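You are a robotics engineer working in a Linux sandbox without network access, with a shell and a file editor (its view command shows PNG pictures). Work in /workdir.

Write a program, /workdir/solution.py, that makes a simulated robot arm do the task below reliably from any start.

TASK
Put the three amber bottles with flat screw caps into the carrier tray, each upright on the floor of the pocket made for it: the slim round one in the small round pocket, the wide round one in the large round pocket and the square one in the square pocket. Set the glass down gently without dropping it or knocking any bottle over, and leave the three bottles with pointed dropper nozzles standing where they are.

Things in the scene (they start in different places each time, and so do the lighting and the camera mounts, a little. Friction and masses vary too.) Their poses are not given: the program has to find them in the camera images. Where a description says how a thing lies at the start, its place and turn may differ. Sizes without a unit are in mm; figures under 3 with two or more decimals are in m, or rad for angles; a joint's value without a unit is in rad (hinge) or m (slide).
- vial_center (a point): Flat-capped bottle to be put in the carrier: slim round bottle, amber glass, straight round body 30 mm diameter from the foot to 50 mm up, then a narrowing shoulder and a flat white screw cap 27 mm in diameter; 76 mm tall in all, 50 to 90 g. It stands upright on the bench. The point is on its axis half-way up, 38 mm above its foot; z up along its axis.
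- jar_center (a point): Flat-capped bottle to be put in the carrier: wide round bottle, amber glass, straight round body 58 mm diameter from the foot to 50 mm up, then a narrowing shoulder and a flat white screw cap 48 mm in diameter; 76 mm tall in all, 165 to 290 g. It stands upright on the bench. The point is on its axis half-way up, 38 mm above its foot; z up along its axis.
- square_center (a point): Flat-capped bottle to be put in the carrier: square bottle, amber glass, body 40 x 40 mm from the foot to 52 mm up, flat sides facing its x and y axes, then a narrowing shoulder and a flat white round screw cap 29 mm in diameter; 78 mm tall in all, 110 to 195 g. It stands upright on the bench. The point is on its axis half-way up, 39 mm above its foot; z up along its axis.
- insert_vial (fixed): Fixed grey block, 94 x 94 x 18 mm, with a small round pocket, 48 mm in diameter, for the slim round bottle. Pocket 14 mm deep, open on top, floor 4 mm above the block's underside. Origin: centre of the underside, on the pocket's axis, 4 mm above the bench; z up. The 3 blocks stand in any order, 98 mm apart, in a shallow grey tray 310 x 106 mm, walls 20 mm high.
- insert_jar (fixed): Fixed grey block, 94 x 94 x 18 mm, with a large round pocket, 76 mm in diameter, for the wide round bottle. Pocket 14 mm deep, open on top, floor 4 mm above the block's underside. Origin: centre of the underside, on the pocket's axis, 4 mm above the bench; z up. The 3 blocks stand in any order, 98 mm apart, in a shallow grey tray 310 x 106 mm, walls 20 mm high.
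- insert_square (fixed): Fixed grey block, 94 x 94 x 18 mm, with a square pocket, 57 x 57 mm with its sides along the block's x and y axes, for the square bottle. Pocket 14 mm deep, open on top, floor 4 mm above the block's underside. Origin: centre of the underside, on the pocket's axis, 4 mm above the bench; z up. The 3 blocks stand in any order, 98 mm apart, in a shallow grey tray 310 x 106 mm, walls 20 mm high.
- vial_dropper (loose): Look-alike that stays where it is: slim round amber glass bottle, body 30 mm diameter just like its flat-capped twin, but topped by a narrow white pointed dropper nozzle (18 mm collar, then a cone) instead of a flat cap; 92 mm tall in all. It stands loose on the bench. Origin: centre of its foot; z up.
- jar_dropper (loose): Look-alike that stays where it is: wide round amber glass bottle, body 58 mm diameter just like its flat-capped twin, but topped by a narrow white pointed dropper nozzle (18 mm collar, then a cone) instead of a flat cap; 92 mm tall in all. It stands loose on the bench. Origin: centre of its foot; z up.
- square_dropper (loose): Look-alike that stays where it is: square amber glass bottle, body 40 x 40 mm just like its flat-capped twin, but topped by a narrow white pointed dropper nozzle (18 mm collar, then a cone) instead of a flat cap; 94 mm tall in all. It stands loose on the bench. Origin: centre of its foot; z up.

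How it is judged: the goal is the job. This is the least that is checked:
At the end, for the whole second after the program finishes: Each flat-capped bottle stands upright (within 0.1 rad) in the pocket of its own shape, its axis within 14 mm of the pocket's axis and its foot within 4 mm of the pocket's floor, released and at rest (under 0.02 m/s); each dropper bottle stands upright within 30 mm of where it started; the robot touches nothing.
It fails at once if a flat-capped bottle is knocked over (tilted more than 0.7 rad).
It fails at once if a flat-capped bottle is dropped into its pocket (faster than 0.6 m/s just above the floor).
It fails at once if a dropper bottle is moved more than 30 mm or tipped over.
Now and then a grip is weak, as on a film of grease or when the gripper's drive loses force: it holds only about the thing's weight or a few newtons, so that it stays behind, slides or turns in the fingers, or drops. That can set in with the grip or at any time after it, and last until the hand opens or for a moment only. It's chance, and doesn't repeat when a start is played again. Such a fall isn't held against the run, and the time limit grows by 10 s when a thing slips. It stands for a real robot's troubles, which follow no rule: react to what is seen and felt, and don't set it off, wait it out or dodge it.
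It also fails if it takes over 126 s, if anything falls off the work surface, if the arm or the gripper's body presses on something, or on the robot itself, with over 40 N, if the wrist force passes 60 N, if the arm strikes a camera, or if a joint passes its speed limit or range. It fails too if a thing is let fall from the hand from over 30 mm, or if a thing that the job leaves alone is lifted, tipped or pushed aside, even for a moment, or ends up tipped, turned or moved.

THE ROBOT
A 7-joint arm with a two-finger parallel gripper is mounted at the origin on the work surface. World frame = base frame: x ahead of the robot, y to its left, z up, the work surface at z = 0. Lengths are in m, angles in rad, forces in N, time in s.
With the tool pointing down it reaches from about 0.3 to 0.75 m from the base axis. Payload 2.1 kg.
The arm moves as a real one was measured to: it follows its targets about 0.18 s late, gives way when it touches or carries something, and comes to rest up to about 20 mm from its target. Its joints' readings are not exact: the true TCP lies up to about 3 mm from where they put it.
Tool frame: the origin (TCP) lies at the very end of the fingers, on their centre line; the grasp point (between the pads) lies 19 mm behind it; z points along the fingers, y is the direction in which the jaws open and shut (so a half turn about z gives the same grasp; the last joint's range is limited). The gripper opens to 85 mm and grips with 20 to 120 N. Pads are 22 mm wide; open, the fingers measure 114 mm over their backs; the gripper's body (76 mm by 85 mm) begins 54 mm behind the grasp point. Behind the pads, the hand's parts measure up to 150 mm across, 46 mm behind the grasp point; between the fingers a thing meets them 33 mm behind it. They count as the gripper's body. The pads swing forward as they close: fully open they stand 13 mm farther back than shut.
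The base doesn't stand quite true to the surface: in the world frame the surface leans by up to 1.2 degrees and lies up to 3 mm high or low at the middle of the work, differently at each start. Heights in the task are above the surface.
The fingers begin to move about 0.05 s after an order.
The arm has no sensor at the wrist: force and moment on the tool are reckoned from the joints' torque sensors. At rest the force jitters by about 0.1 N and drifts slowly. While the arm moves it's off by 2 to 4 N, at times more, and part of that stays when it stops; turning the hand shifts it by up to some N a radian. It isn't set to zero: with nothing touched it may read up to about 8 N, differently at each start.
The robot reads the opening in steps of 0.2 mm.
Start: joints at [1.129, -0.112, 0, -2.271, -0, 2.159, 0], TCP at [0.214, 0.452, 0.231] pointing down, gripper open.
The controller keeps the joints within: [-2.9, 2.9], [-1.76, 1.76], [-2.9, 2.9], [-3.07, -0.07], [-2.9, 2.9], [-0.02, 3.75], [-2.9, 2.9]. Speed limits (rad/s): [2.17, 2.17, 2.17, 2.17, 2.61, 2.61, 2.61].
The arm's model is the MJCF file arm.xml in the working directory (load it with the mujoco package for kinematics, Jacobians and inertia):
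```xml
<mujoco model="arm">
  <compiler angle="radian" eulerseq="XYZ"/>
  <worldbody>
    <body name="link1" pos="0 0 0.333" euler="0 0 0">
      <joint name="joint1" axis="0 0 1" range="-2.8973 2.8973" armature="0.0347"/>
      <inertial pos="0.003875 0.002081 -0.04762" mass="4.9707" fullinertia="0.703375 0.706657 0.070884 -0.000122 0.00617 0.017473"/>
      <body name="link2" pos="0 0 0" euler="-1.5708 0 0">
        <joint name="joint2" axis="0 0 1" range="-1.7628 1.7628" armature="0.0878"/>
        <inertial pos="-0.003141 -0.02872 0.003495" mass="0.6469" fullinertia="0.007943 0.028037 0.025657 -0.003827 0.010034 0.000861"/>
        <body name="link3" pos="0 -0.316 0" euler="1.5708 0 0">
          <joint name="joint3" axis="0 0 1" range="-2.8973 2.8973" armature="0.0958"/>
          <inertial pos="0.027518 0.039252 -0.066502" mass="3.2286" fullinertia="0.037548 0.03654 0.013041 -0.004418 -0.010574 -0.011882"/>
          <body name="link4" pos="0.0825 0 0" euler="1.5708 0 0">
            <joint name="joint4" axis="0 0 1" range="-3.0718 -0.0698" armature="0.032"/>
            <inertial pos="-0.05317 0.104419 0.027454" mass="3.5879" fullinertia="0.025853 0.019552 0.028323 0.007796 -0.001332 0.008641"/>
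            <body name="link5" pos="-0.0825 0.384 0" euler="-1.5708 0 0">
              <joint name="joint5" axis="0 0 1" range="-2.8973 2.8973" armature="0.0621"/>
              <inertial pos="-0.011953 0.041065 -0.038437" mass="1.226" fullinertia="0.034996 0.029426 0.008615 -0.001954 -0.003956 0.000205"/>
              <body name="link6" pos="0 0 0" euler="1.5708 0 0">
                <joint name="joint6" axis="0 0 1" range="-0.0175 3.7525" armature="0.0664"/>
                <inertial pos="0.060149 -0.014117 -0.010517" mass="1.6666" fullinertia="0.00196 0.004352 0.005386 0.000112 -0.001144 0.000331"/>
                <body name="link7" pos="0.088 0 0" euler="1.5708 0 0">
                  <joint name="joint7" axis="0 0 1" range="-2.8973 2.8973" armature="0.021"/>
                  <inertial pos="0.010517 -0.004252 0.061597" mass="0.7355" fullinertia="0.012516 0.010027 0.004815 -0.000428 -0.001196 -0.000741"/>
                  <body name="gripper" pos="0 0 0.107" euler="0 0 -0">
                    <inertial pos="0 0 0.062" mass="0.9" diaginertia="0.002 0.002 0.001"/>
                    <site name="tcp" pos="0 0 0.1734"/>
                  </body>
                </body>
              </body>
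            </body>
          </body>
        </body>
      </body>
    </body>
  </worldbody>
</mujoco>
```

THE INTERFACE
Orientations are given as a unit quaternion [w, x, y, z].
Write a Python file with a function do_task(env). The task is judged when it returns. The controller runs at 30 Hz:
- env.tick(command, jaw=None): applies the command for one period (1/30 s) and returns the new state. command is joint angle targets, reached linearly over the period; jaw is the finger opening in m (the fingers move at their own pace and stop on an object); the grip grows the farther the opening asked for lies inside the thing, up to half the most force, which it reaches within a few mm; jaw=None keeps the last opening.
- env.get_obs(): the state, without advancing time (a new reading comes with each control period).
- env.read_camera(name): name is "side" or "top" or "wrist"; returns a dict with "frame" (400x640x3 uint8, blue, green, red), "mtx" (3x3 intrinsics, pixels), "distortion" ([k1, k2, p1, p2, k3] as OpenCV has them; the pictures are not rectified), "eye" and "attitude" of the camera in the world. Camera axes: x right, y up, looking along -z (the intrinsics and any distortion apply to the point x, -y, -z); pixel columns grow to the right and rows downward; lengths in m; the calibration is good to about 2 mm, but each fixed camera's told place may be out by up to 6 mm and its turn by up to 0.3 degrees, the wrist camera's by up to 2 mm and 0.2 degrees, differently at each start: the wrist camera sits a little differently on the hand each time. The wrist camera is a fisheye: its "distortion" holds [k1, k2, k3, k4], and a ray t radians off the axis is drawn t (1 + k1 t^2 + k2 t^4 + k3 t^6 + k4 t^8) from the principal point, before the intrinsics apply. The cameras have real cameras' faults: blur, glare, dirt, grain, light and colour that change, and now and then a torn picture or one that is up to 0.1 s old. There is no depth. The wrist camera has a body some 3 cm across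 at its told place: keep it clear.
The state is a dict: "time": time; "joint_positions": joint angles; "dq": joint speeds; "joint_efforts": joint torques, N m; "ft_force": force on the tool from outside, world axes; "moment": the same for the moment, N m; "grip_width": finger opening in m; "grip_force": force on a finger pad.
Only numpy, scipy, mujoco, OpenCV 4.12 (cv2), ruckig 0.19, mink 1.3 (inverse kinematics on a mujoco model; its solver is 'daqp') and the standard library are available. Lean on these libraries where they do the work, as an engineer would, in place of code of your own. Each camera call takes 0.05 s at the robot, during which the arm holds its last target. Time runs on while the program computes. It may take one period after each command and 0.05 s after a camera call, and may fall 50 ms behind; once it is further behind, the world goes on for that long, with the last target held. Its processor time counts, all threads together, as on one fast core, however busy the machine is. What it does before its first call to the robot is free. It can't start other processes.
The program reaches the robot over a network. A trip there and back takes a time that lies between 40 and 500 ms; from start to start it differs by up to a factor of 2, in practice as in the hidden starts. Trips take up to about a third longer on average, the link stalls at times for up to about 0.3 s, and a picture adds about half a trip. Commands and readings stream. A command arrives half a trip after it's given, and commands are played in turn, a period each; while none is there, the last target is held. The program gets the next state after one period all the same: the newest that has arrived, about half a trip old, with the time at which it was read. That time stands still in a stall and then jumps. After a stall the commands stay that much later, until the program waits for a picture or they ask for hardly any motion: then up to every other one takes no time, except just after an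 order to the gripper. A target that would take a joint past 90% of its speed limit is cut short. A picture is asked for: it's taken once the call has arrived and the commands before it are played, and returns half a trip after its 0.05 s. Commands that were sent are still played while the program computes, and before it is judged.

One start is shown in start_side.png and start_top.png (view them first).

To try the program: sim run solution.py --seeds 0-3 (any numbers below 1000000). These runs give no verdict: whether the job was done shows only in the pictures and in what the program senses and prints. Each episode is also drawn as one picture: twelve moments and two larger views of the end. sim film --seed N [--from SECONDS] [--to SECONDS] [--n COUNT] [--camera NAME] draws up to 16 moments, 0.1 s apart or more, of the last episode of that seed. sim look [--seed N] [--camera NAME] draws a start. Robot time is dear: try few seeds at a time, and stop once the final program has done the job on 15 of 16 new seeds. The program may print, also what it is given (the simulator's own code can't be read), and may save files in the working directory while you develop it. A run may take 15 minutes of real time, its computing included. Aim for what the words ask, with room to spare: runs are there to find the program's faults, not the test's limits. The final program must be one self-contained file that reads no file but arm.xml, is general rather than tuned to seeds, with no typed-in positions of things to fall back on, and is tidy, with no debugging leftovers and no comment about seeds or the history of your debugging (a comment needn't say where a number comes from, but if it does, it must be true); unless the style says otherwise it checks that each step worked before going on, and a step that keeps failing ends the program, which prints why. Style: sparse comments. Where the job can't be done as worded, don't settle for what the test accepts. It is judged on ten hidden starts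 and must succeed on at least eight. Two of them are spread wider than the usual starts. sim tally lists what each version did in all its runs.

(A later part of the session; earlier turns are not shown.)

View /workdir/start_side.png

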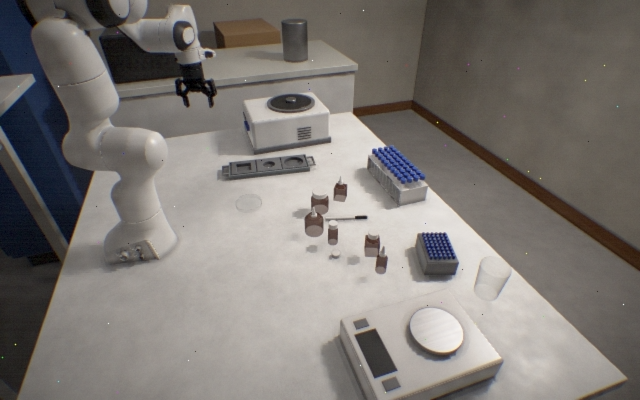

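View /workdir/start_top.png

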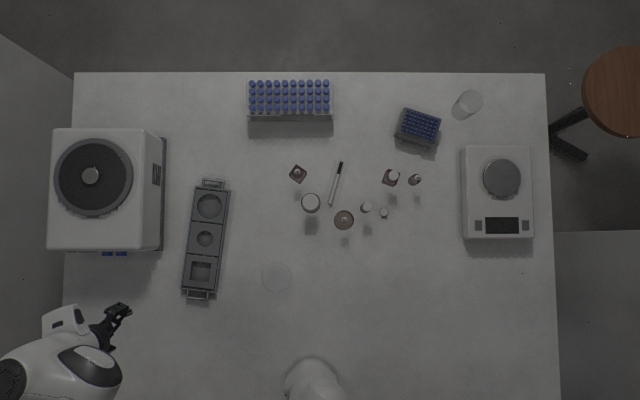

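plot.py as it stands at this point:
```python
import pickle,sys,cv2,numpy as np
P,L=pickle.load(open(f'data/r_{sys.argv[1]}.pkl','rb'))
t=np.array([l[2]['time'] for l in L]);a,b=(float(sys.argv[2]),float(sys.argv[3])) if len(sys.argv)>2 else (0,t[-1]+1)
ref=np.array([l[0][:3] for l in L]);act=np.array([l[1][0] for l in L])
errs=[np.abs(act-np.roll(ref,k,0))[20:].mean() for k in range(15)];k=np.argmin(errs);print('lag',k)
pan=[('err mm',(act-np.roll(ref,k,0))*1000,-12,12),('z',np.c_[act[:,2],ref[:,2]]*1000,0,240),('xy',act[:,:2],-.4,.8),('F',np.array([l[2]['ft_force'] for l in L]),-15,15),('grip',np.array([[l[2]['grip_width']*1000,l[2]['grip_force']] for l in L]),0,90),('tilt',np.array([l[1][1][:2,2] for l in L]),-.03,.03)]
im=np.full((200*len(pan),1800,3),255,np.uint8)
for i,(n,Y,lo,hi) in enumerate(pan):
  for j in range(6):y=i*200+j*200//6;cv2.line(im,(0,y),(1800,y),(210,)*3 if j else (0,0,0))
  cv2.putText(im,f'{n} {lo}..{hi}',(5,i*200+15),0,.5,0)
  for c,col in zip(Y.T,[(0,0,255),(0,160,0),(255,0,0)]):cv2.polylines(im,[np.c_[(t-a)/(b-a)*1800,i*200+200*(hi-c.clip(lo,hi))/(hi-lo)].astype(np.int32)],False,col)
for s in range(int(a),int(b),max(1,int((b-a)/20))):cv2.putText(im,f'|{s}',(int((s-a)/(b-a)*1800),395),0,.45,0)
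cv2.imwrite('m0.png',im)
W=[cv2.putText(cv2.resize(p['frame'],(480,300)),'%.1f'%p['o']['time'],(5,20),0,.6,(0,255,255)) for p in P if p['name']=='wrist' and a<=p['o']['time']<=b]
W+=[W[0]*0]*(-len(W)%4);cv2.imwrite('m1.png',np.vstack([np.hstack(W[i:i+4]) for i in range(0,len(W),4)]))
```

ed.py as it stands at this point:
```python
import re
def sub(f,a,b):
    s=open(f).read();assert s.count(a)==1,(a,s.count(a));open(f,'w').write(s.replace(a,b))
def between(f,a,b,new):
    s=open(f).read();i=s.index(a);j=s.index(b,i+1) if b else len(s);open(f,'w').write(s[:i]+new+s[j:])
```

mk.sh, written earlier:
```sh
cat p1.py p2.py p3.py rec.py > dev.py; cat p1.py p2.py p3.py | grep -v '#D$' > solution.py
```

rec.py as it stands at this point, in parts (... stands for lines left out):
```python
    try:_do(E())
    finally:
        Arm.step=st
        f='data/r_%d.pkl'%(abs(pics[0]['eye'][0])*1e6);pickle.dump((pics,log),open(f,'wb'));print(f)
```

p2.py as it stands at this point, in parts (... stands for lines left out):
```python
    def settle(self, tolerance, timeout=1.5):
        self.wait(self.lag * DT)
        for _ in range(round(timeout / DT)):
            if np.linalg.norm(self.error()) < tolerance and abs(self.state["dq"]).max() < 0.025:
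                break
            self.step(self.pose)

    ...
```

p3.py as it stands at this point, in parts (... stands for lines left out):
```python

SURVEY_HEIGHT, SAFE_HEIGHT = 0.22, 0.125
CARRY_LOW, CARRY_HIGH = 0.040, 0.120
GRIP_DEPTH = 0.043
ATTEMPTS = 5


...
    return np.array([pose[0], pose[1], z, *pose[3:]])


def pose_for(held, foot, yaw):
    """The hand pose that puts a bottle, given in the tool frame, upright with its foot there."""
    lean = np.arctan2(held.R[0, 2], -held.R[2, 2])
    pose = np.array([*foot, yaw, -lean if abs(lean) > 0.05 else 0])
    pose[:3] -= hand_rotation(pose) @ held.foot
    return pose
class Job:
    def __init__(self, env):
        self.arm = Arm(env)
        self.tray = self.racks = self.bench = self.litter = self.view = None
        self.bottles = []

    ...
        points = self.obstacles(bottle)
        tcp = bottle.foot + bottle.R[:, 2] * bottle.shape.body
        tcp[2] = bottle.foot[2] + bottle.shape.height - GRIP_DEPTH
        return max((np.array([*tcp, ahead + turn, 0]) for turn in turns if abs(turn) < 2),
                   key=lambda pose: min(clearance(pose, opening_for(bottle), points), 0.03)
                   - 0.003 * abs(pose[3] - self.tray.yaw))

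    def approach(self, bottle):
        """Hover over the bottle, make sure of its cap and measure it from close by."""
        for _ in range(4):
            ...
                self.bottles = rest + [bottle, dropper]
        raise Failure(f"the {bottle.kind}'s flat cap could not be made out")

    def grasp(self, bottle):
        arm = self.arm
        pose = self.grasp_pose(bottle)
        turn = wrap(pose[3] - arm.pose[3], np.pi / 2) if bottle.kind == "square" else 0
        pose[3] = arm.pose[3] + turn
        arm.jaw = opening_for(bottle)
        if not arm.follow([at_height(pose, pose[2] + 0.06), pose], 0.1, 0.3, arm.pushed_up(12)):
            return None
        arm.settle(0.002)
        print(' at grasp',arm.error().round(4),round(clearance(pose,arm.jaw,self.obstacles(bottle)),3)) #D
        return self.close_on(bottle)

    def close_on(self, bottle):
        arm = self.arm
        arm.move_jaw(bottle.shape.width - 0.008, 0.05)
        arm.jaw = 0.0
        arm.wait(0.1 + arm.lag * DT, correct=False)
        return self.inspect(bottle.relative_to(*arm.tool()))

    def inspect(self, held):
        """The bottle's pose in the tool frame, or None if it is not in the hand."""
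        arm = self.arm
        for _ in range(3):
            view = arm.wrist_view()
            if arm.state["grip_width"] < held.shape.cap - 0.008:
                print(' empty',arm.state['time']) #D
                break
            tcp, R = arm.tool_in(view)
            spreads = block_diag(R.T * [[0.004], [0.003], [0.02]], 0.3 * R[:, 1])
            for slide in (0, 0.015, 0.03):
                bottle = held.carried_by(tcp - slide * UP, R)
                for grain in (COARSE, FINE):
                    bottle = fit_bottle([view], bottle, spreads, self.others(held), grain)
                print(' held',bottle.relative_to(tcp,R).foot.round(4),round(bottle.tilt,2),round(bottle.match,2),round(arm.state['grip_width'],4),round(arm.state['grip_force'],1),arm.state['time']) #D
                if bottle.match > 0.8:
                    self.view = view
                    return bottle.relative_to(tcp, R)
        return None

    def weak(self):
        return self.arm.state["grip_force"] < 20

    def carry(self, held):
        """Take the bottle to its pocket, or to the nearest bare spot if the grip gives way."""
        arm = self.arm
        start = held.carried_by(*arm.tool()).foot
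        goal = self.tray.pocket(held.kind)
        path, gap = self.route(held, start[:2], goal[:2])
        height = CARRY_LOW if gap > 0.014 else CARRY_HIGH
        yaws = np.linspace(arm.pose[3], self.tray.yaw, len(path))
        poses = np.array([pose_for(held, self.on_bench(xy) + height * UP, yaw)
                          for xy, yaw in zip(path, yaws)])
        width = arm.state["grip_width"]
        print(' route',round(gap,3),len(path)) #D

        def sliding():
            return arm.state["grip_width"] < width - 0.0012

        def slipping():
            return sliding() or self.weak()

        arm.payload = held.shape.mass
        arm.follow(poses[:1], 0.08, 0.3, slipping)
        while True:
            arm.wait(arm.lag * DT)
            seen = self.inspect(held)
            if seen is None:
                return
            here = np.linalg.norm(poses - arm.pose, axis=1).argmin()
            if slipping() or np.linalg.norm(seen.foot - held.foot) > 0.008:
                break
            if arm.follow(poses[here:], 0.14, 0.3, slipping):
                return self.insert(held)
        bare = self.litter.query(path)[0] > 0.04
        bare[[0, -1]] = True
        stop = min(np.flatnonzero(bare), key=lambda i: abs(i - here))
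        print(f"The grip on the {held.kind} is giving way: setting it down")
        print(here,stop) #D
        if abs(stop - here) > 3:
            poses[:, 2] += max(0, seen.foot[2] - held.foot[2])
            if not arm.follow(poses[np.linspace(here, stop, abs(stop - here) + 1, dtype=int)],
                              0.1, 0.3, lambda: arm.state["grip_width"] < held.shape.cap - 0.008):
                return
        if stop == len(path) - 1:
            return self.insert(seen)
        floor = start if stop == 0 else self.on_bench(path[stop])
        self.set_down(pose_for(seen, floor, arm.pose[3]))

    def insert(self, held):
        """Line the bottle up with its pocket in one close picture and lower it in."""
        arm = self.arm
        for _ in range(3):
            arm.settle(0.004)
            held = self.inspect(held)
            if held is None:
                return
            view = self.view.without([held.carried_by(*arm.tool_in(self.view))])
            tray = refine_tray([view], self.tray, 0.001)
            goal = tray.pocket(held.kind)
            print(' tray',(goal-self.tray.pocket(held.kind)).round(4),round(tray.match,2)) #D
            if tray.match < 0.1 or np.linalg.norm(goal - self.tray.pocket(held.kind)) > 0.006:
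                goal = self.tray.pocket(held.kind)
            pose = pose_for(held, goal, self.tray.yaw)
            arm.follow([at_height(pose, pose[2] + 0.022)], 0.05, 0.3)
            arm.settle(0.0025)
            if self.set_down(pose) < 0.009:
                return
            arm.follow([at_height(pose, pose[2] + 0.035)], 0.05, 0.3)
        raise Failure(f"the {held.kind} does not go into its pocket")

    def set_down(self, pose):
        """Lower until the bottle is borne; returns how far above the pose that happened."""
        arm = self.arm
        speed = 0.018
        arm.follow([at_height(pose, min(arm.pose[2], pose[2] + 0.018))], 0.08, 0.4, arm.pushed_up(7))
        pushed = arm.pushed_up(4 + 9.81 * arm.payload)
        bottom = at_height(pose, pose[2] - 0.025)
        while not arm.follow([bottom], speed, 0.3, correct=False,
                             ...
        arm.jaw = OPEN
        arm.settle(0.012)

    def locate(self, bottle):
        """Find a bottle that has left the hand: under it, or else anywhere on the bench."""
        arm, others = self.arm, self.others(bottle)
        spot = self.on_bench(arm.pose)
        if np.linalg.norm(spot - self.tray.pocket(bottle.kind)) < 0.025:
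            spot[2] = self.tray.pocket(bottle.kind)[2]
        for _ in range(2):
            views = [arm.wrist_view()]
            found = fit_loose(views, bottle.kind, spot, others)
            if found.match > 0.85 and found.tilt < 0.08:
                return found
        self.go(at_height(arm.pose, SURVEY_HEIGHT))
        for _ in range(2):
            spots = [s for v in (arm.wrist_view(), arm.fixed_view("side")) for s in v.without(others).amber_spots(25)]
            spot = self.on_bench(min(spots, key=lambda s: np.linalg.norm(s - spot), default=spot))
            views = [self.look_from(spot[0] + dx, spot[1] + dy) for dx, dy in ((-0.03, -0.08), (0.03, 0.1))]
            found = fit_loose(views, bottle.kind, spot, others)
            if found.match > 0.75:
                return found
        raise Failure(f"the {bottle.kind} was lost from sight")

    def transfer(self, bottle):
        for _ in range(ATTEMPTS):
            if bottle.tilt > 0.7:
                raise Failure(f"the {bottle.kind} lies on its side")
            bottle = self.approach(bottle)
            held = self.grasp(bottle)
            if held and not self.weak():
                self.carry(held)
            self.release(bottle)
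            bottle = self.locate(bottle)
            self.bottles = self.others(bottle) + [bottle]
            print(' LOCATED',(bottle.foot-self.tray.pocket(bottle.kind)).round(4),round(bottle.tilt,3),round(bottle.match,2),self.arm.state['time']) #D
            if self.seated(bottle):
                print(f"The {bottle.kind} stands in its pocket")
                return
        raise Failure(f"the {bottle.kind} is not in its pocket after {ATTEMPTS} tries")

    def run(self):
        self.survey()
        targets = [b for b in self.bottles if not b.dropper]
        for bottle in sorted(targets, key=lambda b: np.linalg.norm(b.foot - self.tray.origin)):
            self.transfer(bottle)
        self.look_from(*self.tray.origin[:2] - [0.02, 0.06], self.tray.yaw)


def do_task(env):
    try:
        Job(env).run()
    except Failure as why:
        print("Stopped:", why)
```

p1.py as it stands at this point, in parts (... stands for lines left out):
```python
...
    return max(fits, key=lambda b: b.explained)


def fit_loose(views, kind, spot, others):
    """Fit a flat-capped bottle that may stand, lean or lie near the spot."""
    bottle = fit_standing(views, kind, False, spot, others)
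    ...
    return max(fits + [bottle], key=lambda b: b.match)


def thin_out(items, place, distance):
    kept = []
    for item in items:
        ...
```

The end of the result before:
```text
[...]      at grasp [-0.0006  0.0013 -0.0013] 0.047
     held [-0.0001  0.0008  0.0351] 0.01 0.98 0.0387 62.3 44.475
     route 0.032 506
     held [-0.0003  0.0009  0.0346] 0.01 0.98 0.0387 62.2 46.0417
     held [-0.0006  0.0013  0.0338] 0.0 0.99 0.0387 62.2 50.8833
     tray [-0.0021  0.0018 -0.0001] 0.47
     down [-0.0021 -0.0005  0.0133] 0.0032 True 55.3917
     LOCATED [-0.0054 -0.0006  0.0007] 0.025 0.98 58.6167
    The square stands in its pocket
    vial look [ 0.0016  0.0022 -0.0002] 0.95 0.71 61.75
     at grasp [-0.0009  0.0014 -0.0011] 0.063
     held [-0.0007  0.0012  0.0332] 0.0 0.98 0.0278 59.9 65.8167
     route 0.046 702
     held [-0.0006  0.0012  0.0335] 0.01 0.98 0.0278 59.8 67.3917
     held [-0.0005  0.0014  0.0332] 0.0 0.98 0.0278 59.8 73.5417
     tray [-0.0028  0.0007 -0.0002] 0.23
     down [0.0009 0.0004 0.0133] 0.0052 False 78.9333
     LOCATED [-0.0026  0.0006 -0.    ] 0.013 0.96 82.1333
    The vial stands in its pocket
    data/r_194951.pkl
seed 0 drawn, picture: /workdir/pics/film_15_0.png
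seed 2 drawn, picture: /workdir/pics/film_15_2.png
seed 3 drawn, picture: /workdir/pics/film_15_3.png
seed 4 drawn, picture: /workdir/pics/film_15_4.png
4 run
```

```bash
cd /workdir; ls . data; sim tally; sed -i "s/pics\[0\]\['eye'\]/pics[1]['eye']/" rec.py; python plot.py 194949 16 60
```

View /workdir/m0.png

View /workdir/m1.png

View /workdir/pics/film_15_4.png

```text
.:
arm.xml
data
dev.py
ed.py
exc.py
grab.py
ident.py
m.png
m0.png
m1.png
mk.sh
p1.py
p2.py
p3.py
pics
plot.py
rec.py
solution.py
start_side.png
start_top.png
t.py
t2.py
t3.py

data:
exc.pkl
g_433225.pkl
g_435423.pkl
r_194949.pkl
r_194951.pkl
r_194956.pkl
r_433225.pkl
r_435423.pkl
s_415594.pkl
s_422449.pkl
s_425705.pkl
s_430694.pkl
s_433225.pkl
s_435423.pkl
version 1, grab.py: 2 runs, on seeds 0-1; peak wrist force 0 N, highest fall 0 mm, largest shift of a thing to be left alone 0 mm
version 2, grab.py: 6 runs, on seeds 0-5; peak wrist force 1 N, highest fall 0 mm, largest shift of a thing to be left alone 0 mm
version 3, exc.py: 1 runs, on seeds 1; peak wrist force 2 N, highest fall 0 mm, largest shift of a thing to be left alone 0 mm
version 4, dev.py: 2 runs, on seeds 0-1; peak wrist force 10 N, highest fall 0 mm, largest shift of a thing to be left alone 0 mm
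version 5, dev.py: 4 runs, on seeds 0,2-4; peak wrist force 10 N, highest fall 2 mm, largest shift of a thing to be left alone 0 mm
The program as it stands hasn't run.
lag 6
```

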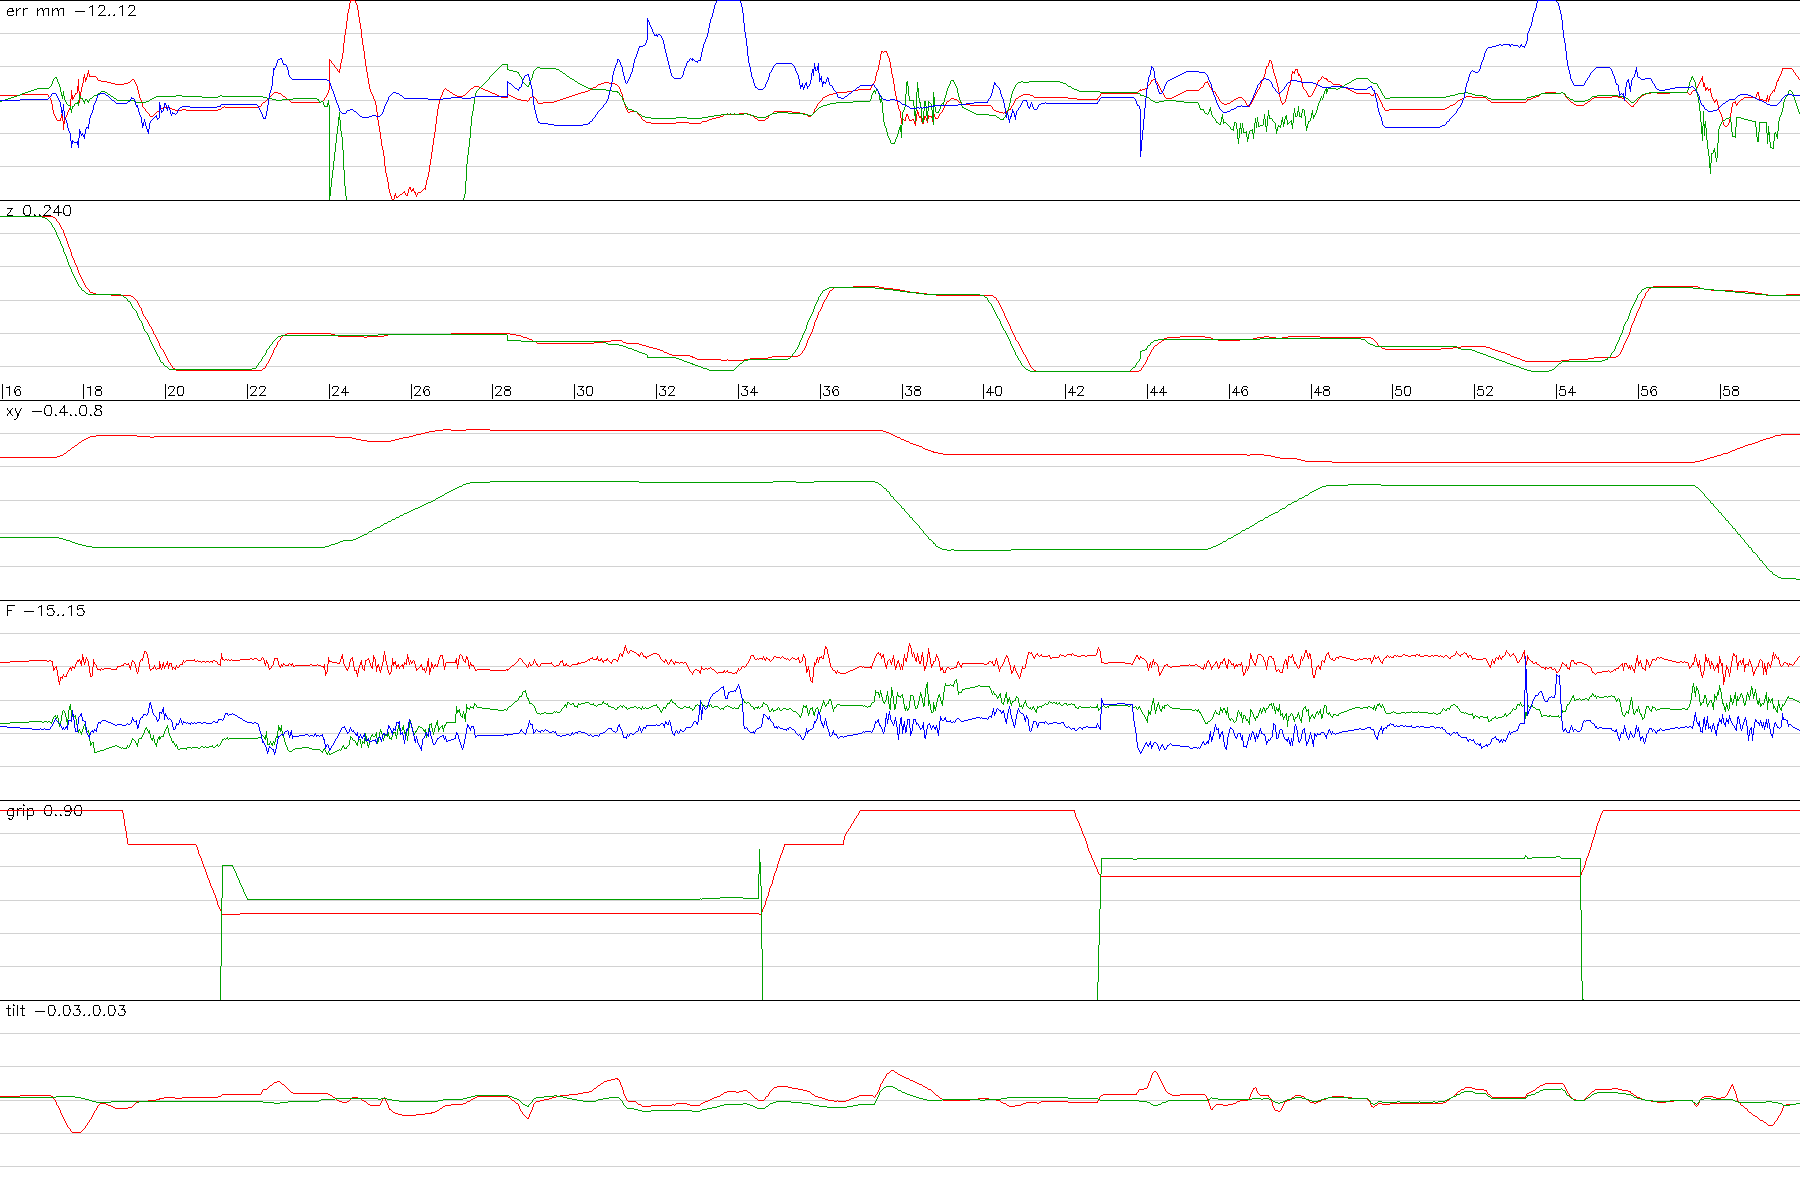

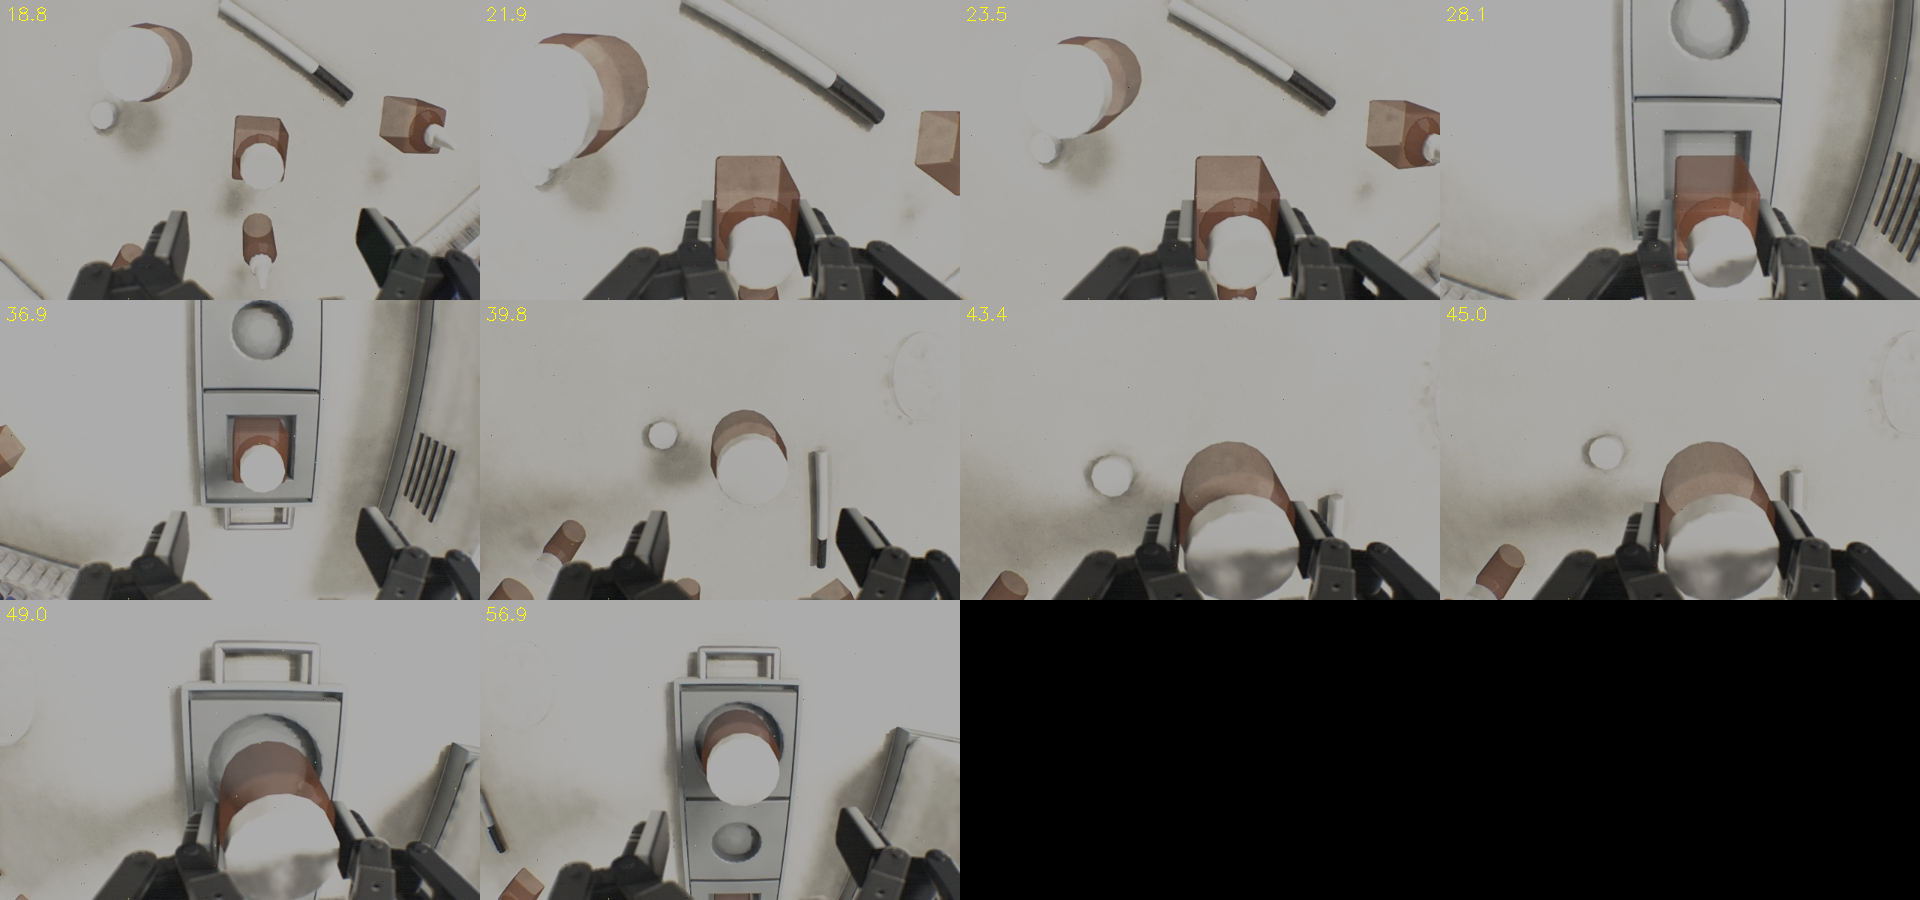

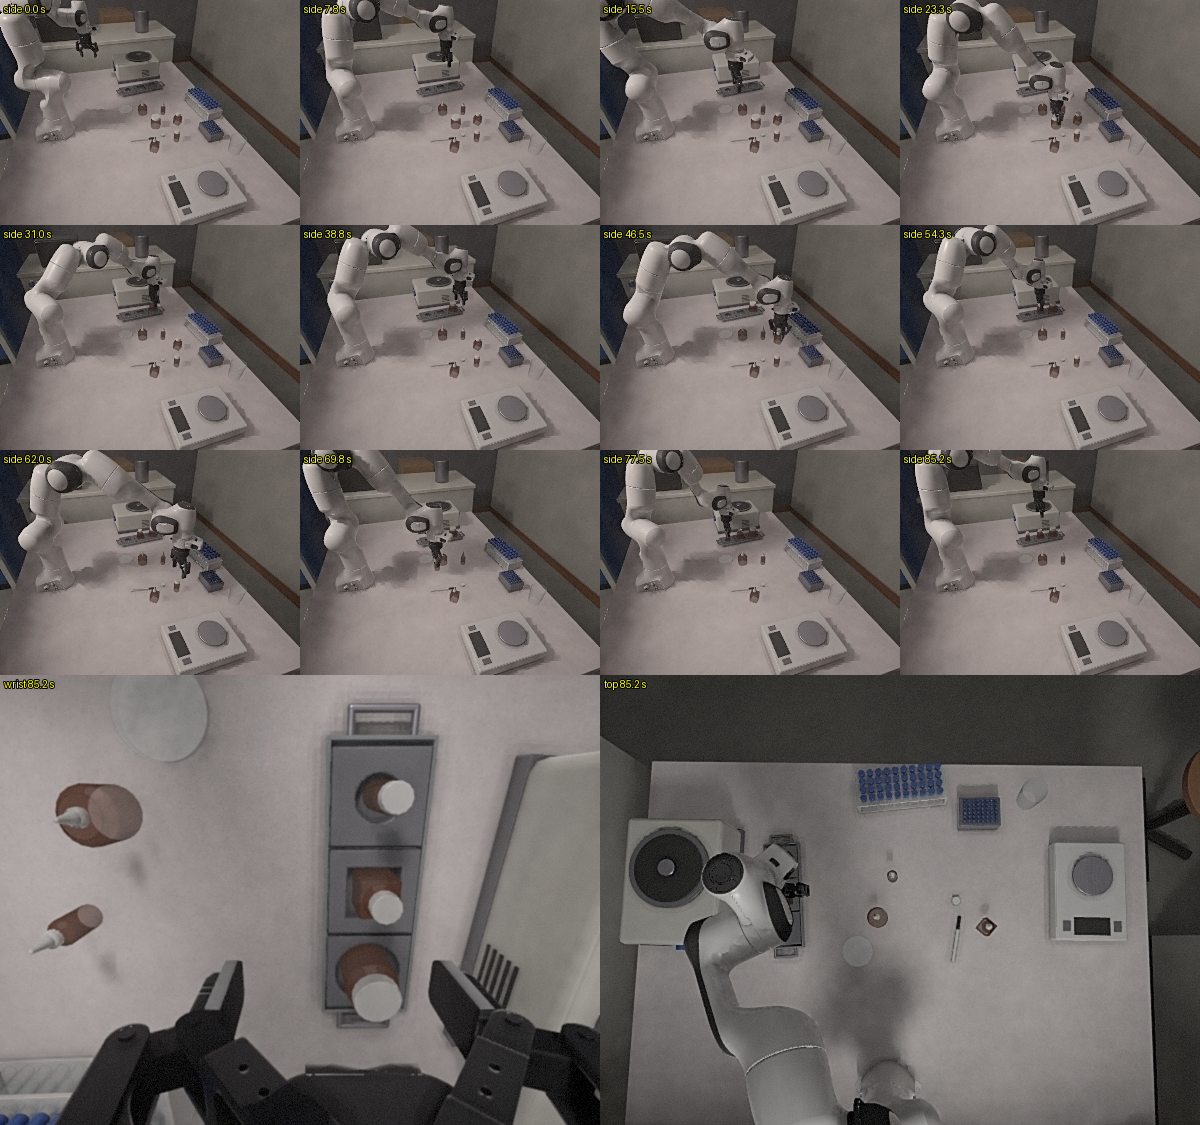

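```bash
cd /workdir; python - <<'E'
from ed import *
f='p2.py'
sub(f,'''            if np.linalg.norm(self.error()) < tolerance and abs(self.state["dq"]).max() < 0.025:
''','''            near = np.linalg.norm(self.error() / tolerance) < 1
            if near and abs(self.state["dq"]).max() < 0.025:
''')
f='p3.py'
sub(f,'GRIP_DEPTH = 0.043','GRIP_DEPTH = 0.044')
sub(f,'ATTEMPTS = 5','FIRM_GRIP = 20\nATTEMPTS = 5')
sub(f,' = self.view = None',' = None')
sub(f,'''def pose_for(held''','''def lean_of(held):
    return np.arctan2(held.R[0, 2], -held.R[2, 2])


def pose_for(held''')
sub(f,'''    lean = np.arctan2(held.R[0, 2], -held.R[2, 2])
    pose''','''    lean = lean_of(held)
    pose''')
between(f,'        return max((np.array([*tcp','    def approach','''
        def merit(pose):
            room = min(clearance(pose, opening_for(bottle), points), 0.03)
            askew = abs(hand_rotation(pose)[:, 1] @ bottle.R[:, 2])
            return room - 0.003 * abs(pose[3] - self.tray.yaw) - 0.05 * askew

        return max((np.array([*tcp, ahead + turn, 0]) for turn in turns if abs(turn) < 2), key=merit)

''')
between(f,'    def grasp(self','    def set_down','''    def grasp(self, bottle):
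        """The bottle's pose in the tool frame, or None if no firm grip was had."""
        arm = self.arm
        pose = self.grasp_pose(bottle)
        turn = wrap(pose[3] - arm.pose[3], np.pi / 2) if bottle.kind == "square" else 0
        pose[3] = arm.pose[3] + turn
        arm.jaw = opening_for(bottle)
        if not arm.follow([at_height(pose, pose[2] + 0.06), pose], 0.1, 0.3, arm.pushed_up(10)):
            return None
        arm.settle(0.0025)
        print(' at grasp',arm.error().round(4),round(clearance(pose,arm.jaw,self.obstacles(bottle)),3)) #D
        arm.move_jaw(bottle.shape.width - 0.008, 0.05)
        arm.jaw = 0.0
        arm.wait(0.1 + arm.lag * DT, correct=False)
        held = bottle.relative_to(*arm.tool())
        held = replace(held, foot=held.foot * [1, 0, 1], R=rot("xy", [np.pi, -lean_of(held)]))
        held, _ = self.inspect(held)
        if held is None or self.weak():
            print(f"No firm grip on the {bottle.kind}")
            return None
        return held

    def weak(self):
        return self.arm.state["grip_force"] < FIRM_GRIP

    def empty(self, bottle):
        return self.arm.state["grip_width"] < bottle.shape.cap - 0.008

    def inspect(self, held):
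        """The bottle's pose in the tool frame (None if it has gone) and the picture taken."""
        for _ in range(2):
            view = self.arm.wrist_view()
            if self.empty(held):
                print(f"The {held.kind} is not in the hand")
                return None, view
            tcp, R = self.arm.tool_in(view)
            spreads = block_diag(R.T * [[0.004], [0.003], [0.02]], 0.3 * R[:, 1])
            for slide in (0, 0.02, 0.04):
                bottle = held.carried_by(tcp - slide * UP, R)
                for grain in (COARSE, FINE):
                    bottle = fit_bottle([view], bottle, spreads, self.others(held), grain)
                print(' held',bottle.relative_to(tcp,R).foot.round(4),round(bottle.tilt,2),round(bottle.match,2),round(self.arm.state['grip_width'],4),round(self.arm.state['grip_force'],1),self.arm.state['time']) #D
                if bottle.match > 0.85:
                    return bottle.relative_to(tcp, R), view
        return held, view

    def carry(self, held):
        """Take the bottle to its pocket, or to the nearest bare spot if the grip gives way."""
        arm = self.arm
        start = held.carried_by(*arm.tool()).foot
        path, gap = self.route(held, start[:2], self.tray.pocket(held.kind)[:2])
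        height = CARRY_LOW if gap > 0.014 else CARRY_HIGH
        yaws = np.linspace(arm.pose[3], self.tray.yaw, len(path))
        poses = np.array([pose_for(held, self.on_bench(xy) + height * UP, yaw)
                          for xy, yaw in zip(path, yaws)])
        width = arm.state["grip_width"]
        print(' route',round(gap,3),len(path)) #D

        def slipping():
            return self.weak() or arm.state["grip_width"] < width - 0.0015

        arm.payload = held.shape.mass
        arm.follow(poses[:1], 0.08, 0.3, slipping)
        while True:
            seen, _ = self.inspect(held)
            if seen is None:
                return
            here = np.linalg.norm(poses - arm.pose, axis=1).argmin()
            if slipping() or np.linalg.norm(seen.foot - held.foot) > 0.008:
                break
            if arm.follow(poses[here:], 0.14, 0.3, slipping):
                return self.insert(held)

        print(f"The grip on the {held.kind} is giving way: setting it down")
        stop = self.resting_place(held, poses - [0, 0, height, 0, 0], here)
        print(here,stop) #D
        if abs(stop - here) > 3:
            detour = [pose_for(seen, self.on_bench(path[i]) + height * UP, yaws[i])
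                      for i in np.linspace(here, stop, abs(stop - here) + 1).round().astype(int)]
            if not arm.follow(detour, 0.1, 0.3, lambda: self.empty(held)):
                return
        if stop == len(path) - 1:
            return self.insert(seen)
        self.set_down(pose_for(seen, self.on_bench(path[stop]) if stop else start, arm.pose[3]))

    def resting_place(self, bottle, poses, here):
        """The index of the nearest pose that is over bare bench or at an end of the way."""
        points = self.obstacles(bottle)
        for i in np.argsort(abs(np.arange(len(poses)) - here)):
            if i in (0, len(poses) - 1):
                return i
            bare = self.litter.query(poses[i, :2])[0] > 0.04
            if bare and clearance(poses[i], opening_for(bottle), points) > 0.01:
                return i

    def insert(self, held):
        """Line the bottle up with its pocket in one close picture and lower it in."""
        arm = self.arm
        for last in (False, True):
            arm.settle([0.005, 0.005, 0.01])
            held, view = self.inspect(held)
            if held is None:
                return
            goal = self.tray.pocket(held.kind)
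            tray = refine_tray([view.without([held.carried_by(*arm.tool_in(view))])], self.tray, 0.001)
            print(' tray',(tray.pocket(held.kind)-goal).round(4),round(tray.match,2)) #D
            if tray.match > 0.15 and np.linalg.norm(tray.pocket(held.kind) - goal) < 0.007:
                goal = tray.pocket(held.kind)
            pose = pose_for(held, goal, self.tray.yaw)
            arm.follow([at_height(pose, pose[2] + 0.022)], 0.05, 0.3)
            arm.settle([0.0025, 0.0025, 0.015])
            if self.set_down(pose) < 0.01 or last:
                return
            arm.follow([at_height(pose, pose[2] + 0.032)], 0.05, 0.3)

''')
between(f,'    def locate','def do_task','''    def locate(self, bottle):
        """Find a bottle that has left the hand: under it, or else anywhere on the bench."""
        arm, others = self.arm, self.others(bottle)
        spot, pocket = self.on_bench(arm.pose), self.tray.pocket(bottle.kind)
        below = pocket if np.linalg.norm(spot - pocket) < 0.02 else spot
        for _ in range(2):
            found = fit_upright([arm.wrist_view()], bottle.kind, below, others)
            if found.match > 0.83 and found.tilt < 0.08:
                return found
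        self.go(at_height(arm.pose, SURVEY_HEIGHT))
        for _ in range(2):
            spots = arm.wrist_view().without(others).amber_spots(200)
            if not len(spots):
                spots = arm.fixed_view("side").without(others).amber_spots(25)
            spot = self.on_bench(spots[0]) if len(spots) else spot
            views = [self.look_from(*spot[:2] + shift) for shift in ([-0.03, -0.08], [0.03, 0.1])]
            found = max(fit_upright(views, bottle.kind, spot, others),
                        fit_lying(views, bottle.kind, spot, others), key=lambda b: b.match)
            if found.match > 0.75:
                return found
        raise Failure(f"the {bottle.kind} was lost from sight")

    def transfer(self, bottle):
        for _ in range(ATTEMPTS):
            if bottle.tilt > 0.7:
                raise Failure(f"the {bottle.kind} lies on its side")
            held = self.grasp(self.approach(bottle))
            if held:
                self.carry(held)
            self.release(bottle)
            bottle = self.locate(bottle)
            print(' LOCATED',(bottle.foot-self.tray.pocket(bottle.kind)).round(4),round(bottle.tilt,3),round(bottle.match,2),self.arm.state['time']) #D
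            self.bottles = self.others(bottle) + [bottle]
            if self.seated(bottle):
                print(f"The {bottle.kind} stands in its pocket")
                return
            if bottle.tilt < 0.08 and bottle.foot[2] < self.on_bench(bottle.foot)[2] + 0.006:
                bottle = replace(bottle, foot=self.on_bench(bottle.foot))
        raise Failure(f"the {bottle.kind} is not in its pocket after {ATTEMPTS} tries")

    def run(self):
        self.survey()
        targets = [b for b in self.bottles if not b.dropper]
        for bottle in sorted(targets, key=lambda b: np.linalg.norm(b.foot - self.tray.origin)):
            self.transfer(bottle)
        self.go([*self.tray.origin[:2] - [0, 0.06], SURVEY_HEIGHT, self.tray.yaw, 0])


''')
f='p1.py'
between(f,'def fit_loose','def thin_out','''def fit_upright(views, kind, spot, others):
    """Fit a flat-capped bottle that stands or leans near the spot."""
    bottle = fit_standing(views, kind, False, spot, others)
    return fit_bottle(views, bottle, np.diag([0.02, 0.02, 0.005, 0.1, 0.1, 0.5]), others)


def fit_lying(views, kind, spot, others):
    shape = SHAPES[kind]
    centre = spot + UP * shape.width / 2
    spreads = np.diag([0.03, 0.03, 0.003, 0, 0, 1])[[0, 1, 2, 5]]
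    turns = [rot("yz", [np.pi / 2, yaw]) for yaw in np.arange(8) * np.pi / 4]
    fits = [fit_bottle(views, Bottle(kind, False, centre - R[:, 2] * shape.body / 2, R),
                       spreads, others, COARSE) for R in turns]
    fits.sort(key=lambda b: -b.match)
    return max((fit_bottle(views, b, spreads, others) for b in fits[:4]), key=lambda b: b.match)


''')
E
cat > inj.py <<'E'

_do2=do_task
def do_task(env):
    # test harness: loosen the jaws part-way through the first carry of each bottle
    S=dict(n=0,done=set(),on=None)
    class E:
        get_obs=staticmethod(env.get_obs);read_camera=staticmethod(env.read_camera)
        def tick(s,c,jaw=None):
            o=env.get_obs()
            if jaw==0:
                S['n']+=1;k=round(o['grip_width']*100)
                if S['n']==85 and k not in S['done'] and o['grip_force']>20:
                    S['done'].add(k);S['on']=o['grip_width'];S['t']=0;print('INJECT',o['time'])
                if S['on']:
                    S['t']+=1
                    if S['t']<=TICKS:jaw=S['on']+.004
            else:S['n']=0;S['on']=None
            return env.tick(c,jaw)
    _do2(E())
E
sh mk.sh; (cat dev.py inj.py; echo TICKS=12) > dev_drop.py; (cat dev.py inj.py; echo TICKS=2) > dev_slide.py; sim run dev_drop.py --seeds 5-6;  sim run dev_slide.py --seeds 7
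```

```text
seed 5: ran (51.53 s, 5.17 s of it while the program computed)
  peaks (forces smoothed over 0.04 s; joint_speed as a share of its limit): {'wrist_N': 6.21, 'joint_speed': 0.46}
  printed:
    Tray(origin=array([0.51332332, 0.26571901, 0.00084416]), yaw=np.float64(0.10669056683353133), order=('square', 'vial', 'jar'), match=np.float64(0.7680348078912054))
    [('vial', False, [0.515, 0.063, -0.006], 0.94), ('vial', True, [0.632, -0.129, -0.005], 0.91), ('jar', False, [0.569, -0.183, -0.006], 0.92), ('jar', True, [0.46, -0.299, -0.004], 0.96), ('square', False, [0.594, -0.019, -0.004], 0.91), ('square', True, [0.567, -0.297, -0.004], 0.93)]
    vial look [-0.0041  0.0008 -0.0005] 0.94 0.64 18.0417
     at grasp [-0.0019  0.0004 -0.0005] 0.046
     held [0.0014 0.0003 0.0307] 0.02 0.89 0.0278 60.3 21.0917
     route 0.072 209
     held [0.0012 0.0003 0.0303] 0.02 0.88 0.0278 60.1 22.3
    INJECT 23.8417
     held [-0.0005  0.0023  0.0488] 0.01 0.78 0.0318 0.1 24.3583
     held [-0.0001  0.0034  0.052 ] 0.01 0.78 0.0318 0.1 24.3583
     held [0.0007 0.0039 0.0556] 0.02 0.79 0.0318 0.1 24.3583
     held [-0.0014  0.0019  0.0485] 0.01 0.85 0.0318 0.1 24.6167
     held [-0.0006  0.0023  0.0531] 0.02 0.82 0.0318 0.1 24.6167
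     held [0.0005 0.0014 0.0566] 0.02 0.81 0.0318 0.1 24.6167
    The grip on the vial is giving way: setting it down
    199 208
     held [-0.0028  0.0021  0.0487] 0.01 0.94 0.0261 58.1 25.7
     tray [-0.0012  0.0014 -0.    ] 0.45
     down [0.0009 0.0004 0.0075] 0.0022 True 28.8667
     LOCATED [ 0.0004 -0.0002  0.0006] 0.019 0.94 31.7333
    The vial stands in its pocket
    square look [-0.0024  0.0028 -0.001 ] 0.96 0.72 33.8833
     at grasp [-0.0016  0.0013 -0.0014] 0.059
     held [-0.0004  0.0004  0.0352] 0.01 0.95 0.0387 62.4 37.7083
     route 0.047 375
     held [-0.0005  0.0004  0.0389] 0.01 0.98 0.0385 67.4 38.3083
    INJECT 40.475
     held [0.0063 0.0068 0.0715] 0.03 0.91 0.0424 0.0 41.0417
    The grip on the square is giving way: setting it down
    257 244
     LOCATED [ 0.0618 -0.1261  0.005 ] 1.571 0.95 49.825
    Stopped: the square lies on its side
    data/r_425705.pkl
seed 6: ran (76.27 s, 4.34 s of it while the program computed)
  peaks (forces smoothed over 0.04 s; joint_speed as a share of its limit): {'wrist_N': 8.15, 'joint_speed': 0.5}
  printed:
    Tray(origin=array([0.46903972, 0.28125462, 0.00184357]), yaw=np.float64(-0.06647117881134441), order=('square', 'jar', 'vial'), match=np.float64(0.7151891485907194))
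    [('vial', False, [0.556, -0.098, -0.001], 0.91), ('vial', True, [0.418, -0.299, 0.005], 0.81), ('jar', False, [0.668, -0.02, 0.001], 0.9), ('jar', True, [0.585, 0.039, 0.001], 0.95), ('square', False, [0.474, -0.132, 0.002], 0.94), ('square', True, [0.584, -0.273, 0.002], 0.89)]
    jar look [-0.0002  0.0039 -0.0011] 0.8 0.32 20.1417
     at grasp [ 0.0019  0.0005 -0.001 ] 0.044
     held [-0.0036  0.0004  0.0335] 0.01 0.98 0.0554 63.9 23.925
     route 0.027 417
     held [-0.0035  0.0003  0.0342] 0.01 0.97 0.0554 63.7 25.2583
    INJECT 26.725
    The jar is not in the hand
     LOCATED [ 0.1417 -0.1174 -0.0103] 0.019 0.85 31.175
    jar look [-0.0005  0.0003 -0.0008] 0.84 0.32 32.6417
     at grasp [-0.0023  0.0003 -0.0006] 0.041
     held [0.0019 0.0003 0.0326] 0.0 0.98 0.0554 63.9 35.7667
     route 0.07 215
     held [0.0019 0.0004 0.0326] 0.0 0.98 0.0554 63.7 37.0917
     held [0.0018 0.0005 0.0322] 0.01 0.99 0.0554 63.7 39.7417
     tray [-0.0019  0.002   0.0002] 0.42
     down [0.0002 0.0008 0.0128] 0.001 True 43.3167
     LOCATED [-0.0003  0.0011 -0.0056] 0.024 0.87 51.4417
    The jar stands in its pocket
    vial look [-0.003   0.003  -0.0004] 0.89 0.65 54.65
     at grasp [-0.0003  0.0023 -0.0008] 0.036
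     held [-0.0001  0.0004  0.0314] 0.0 0.98 0.0278 59.2 58.6917
     route 0.042 412
     held [-0.      0.0004  0.0316] 0.0 0.98 0.0278 59.1 59.9833
    INJECT 61.475
     held [0.0153 0.0024 0.0273] 0.52 0.0 0.0318 0.0 62.1333
     held [0.0056 0.0061 0.0706] 0.21 0.48 0.0318 0.0 62.1333
     held [0.0073 0.0059 0.0756] 0.21 0.48 0.0318 0.0 62.1333
     held [ 0.006  -0.0003  0.0491] 0.26 0.29 0.0318 0.0 62.425
     held [ 0.0038 -0.0009  0.0594] 0.17 0.36 0.0318 0.0 62.425
     held [ 0.0011 -0.0041  0.0749] 0.03 0.46 0.0318 0.0 62.425
    The grip on the vial is giving way: setting it down
    208 208
     down [0.0019 0.0018 0.0098] -0.0013 True 65.85
     LOCATED [-0.068  -0.1828  0.0025] 1.571 0.88 74.5
    Stopped: the vial lies on its side
    data/r_469656.pkl
seed 5 drawn, picture: /workdir/pics/film_17_5.png
seed 6 drawn, picture: /workdir/pics/film_17_6.png
2 run
seed 7: ran (118.19 s, 4.88 s of it while the program computed)
  peaks (forces smoothed over 0.04 s; joint_speed as a share of its limit): {'wrist_N': 10.12, 'joint_speed': 0.52}
  printed:
    Tray(origin=array([0.41768034, 0.31961828, 0.00363212]), yaw=np.float64(-0.16533991006739315), order=('jar', 'square', 'vial'), match=np.float64(0.7461229536179261))
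    [('vial', False, [0.568, -0.301, -0.002], 0.92), ('vial', True, [0.482, 0.061, -0.002], 0.9), ('jar', False, [0.618, -0.017, 0.001], 0.93), ('jar', True, [0.446, -0.134, -0.002], 0.92), ('square', False, [0.371, -0.285, -0.001], 0.94), ('square', True, [0.589, -0.147, -0.001], 0.9)]
    jar look [-0.002   0.0032 -0.0011] 0.93 0.34 18.975
     at grasp [ 0.0023  0.0009 -0.0003] 0.05
     held [-0.0014  0.0014  0.033 ] 0.02 0.95 0.0556 64.1 23.4333
     route 0.076 547
     held [-0.0012  0.0015  0.0328] 0.02 0.96 0.0556 63.9 24.75
    INJECT 26.2083
     held [0.0021 0.0031 0.067 ] 0.05 0.95 0.0435 61.5 26.8583
    The grip on the jar is giving way: setting it down
    204 234
     down [0.0029 0.0014 0.0131] 0.0079 True 30.5917
     LOCATED [ 0.2199 -0.1489 -0.0112] 0.033 0.97 33.6333
    jar look [-0.0003  0.0001 -0.0003] 0.98 0.37 34.6583
     at grasp [-0.0015 -0.0012 -0.0006] 0.056
     held [0.0022 0.0013 0.0337] 0.01 0.75 0.0558 63.4 37.7667
     held [0.003 0.001 0.037] 0.0 0.76 0.0558 63.4 37.7667
     held [0.0036 0.0008 0.0391] 0.01 0.76 0.0558 63.4 37.7667
     held [0.0022 0.0013 0.0337] 0.01 0.81 0.0558 63.4 38.0417
     held [0.0029 0.001  0.0364] 0.0 0.81 0.0558 63.4 38.0417
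     held [0.0037 0.0008 0.0393] 0.01 0.81 0.0558 63.4 38.0417
     route 0.085 316
     held [0.0025 0.0013 0.0341] 0.02 0.92 0.0556 63.8 39.3667
     held [0.0019 0.0015 0.0326] 0.02 0.89 0.0556 63.8 42.7083
     tray [-0.0028  0.0008 -0.    ] 0.22
     down [-0.0012 -0.0009  0.013 ] -0.0018 True 46.4083
     LOCATED [-0.0042 -0.0016  0.0009] 0.032 0.97 49.6
    The jar stands in its pocket
    square look [ 0.0026  0.0003 -0.0017] 0.95 0.71 53.0667
     at grasp [-0.001   0.0022 -0.0002] 0.079
     held [-0.0007  0.0015  0.0379] 0.01 0.98 0.0385 60.6 56.5833
     route 0.038 647
     held [-0.0005  0.0016  0.0377] 0.01 0.98 0.0385 60.4 57.9167
    INJECT 59.35
    The square is not in the hand
     LOCATED [-0.098  -0.4409 -0.0148] 0.016 0.96 63.3167
    square look [-0.0001  0.0001 -0.001 ] 0.95 0.71 64.4667
     at grasp [-0.0025 -0.0002 -0.0002] 0.083
     held [0.0016 0.0015 0.0375] 0.01 0.98 0.0385 60.8 67.6667
     route 0.038 468
     held [0.0016 0.0016 0.0371] 0.01 0.98 0.0385 60.5 69.0083
     held [0.0012 0.0019 0.0359] 0.02 0.76 0.0385 60.5 73.5
     held [0.0017 0.0017 0.0386] 0.0 0.76 0.0385 60.5 73.5
     held [0.0034 0.0012 0.0436] 0.02 0.75 0.0385 60.5 73.5
     held [0.0012 0.0019 0.0362] 0.01 0.81 0.0385 60.5 73.7833
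     held [0.0016 0.0016 0.0386] 0.0 0.81 0.0385 60.5 73.7833
     held [0.0032 0.0013 0.0432] 0.01 0.8 0.0385 60.5 73.7833
     tray [-0.0025  0.0017  0.0005] 0.47
     down [0.0008 0.0008 0.0128] 0.0004 True 77.3667
     LOCATED [-0.0026  0.0012  0.0006] 0.017 0.95 80.4417
    The square stands in its pocket
    vial look [ 0.0016  0.002  -0.0006] 0.93 0.67 83.825
     at grasp [ 0.0018  0.0017 -0.0003] 0.072
     held [-0.0018  0.0013  0.0338] 0.02 0.98 0.0276 59.8 87.8417
     route 0.05 809
     held [-0.0016  0.0013  0.0342] 0.01 0.98 0.0276 59.7 89.1583
    INJECT 90.625
     held [-0.0025  0.0016  0.066 ] 0.03 0.95 0.0261 10.0 91.3667
    The grip on the vial is giving way: setting it down
    212 215
     down [0.0007 0.0007 0.0078] -0.0035 True 93.3
     LOCATED [-0.139  -0.518  -0.0141] 0.03 0.94 96.2417
    vial look [-0.0001 -0.0001 -0.0003] 0.95 0.71 98.4083
     at grasp [ 0.0002 -0.0015  0.0004] 0.036
     held [0.0004 0.0012 0.0348] 0.02 0.98 0.0276 58.9 101.55
     route 0.05 597
     held [0.0005 0.0013 0.035 ] 0.02 0.98 0.0276 59.1 102.9
     held [0.0003 0.0014 0.0347] 0.02 0.62 0.0276 59.1 108.2417
     held [0.0015 0.001  0.0381] 0.01 0.62 0.0276 59.1 108.2417
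     held [0.0046 0.0001 0.0467] 0.02 0.62 0.0276 59.1 108.2417
     held [0.0003 0.0014 0.0344] 0.02 0.63 0.0276 59.1 108.4583
     held [0.0016 0.001  0.0381] 0.01 0.64 0.0276 59.1 108.4583
     held [0.0046 0.0001 0.0466] 0.02 0.64 0.0276 59.1 108.4583
     tray [-0.002   0.0026  0.0001] 0.43
     down [-0.0003 -0.0001  0.0093] 0.0024 True 112.2917
     LOCATED [-0.0011  0.0016  0.0002] 0.028 0.94 115.325
    The vial stands in its pocket
    data/r_400881.pkl
seed 7 drawn, picture: /workdir/pics/film_18_7.png
1 run
```

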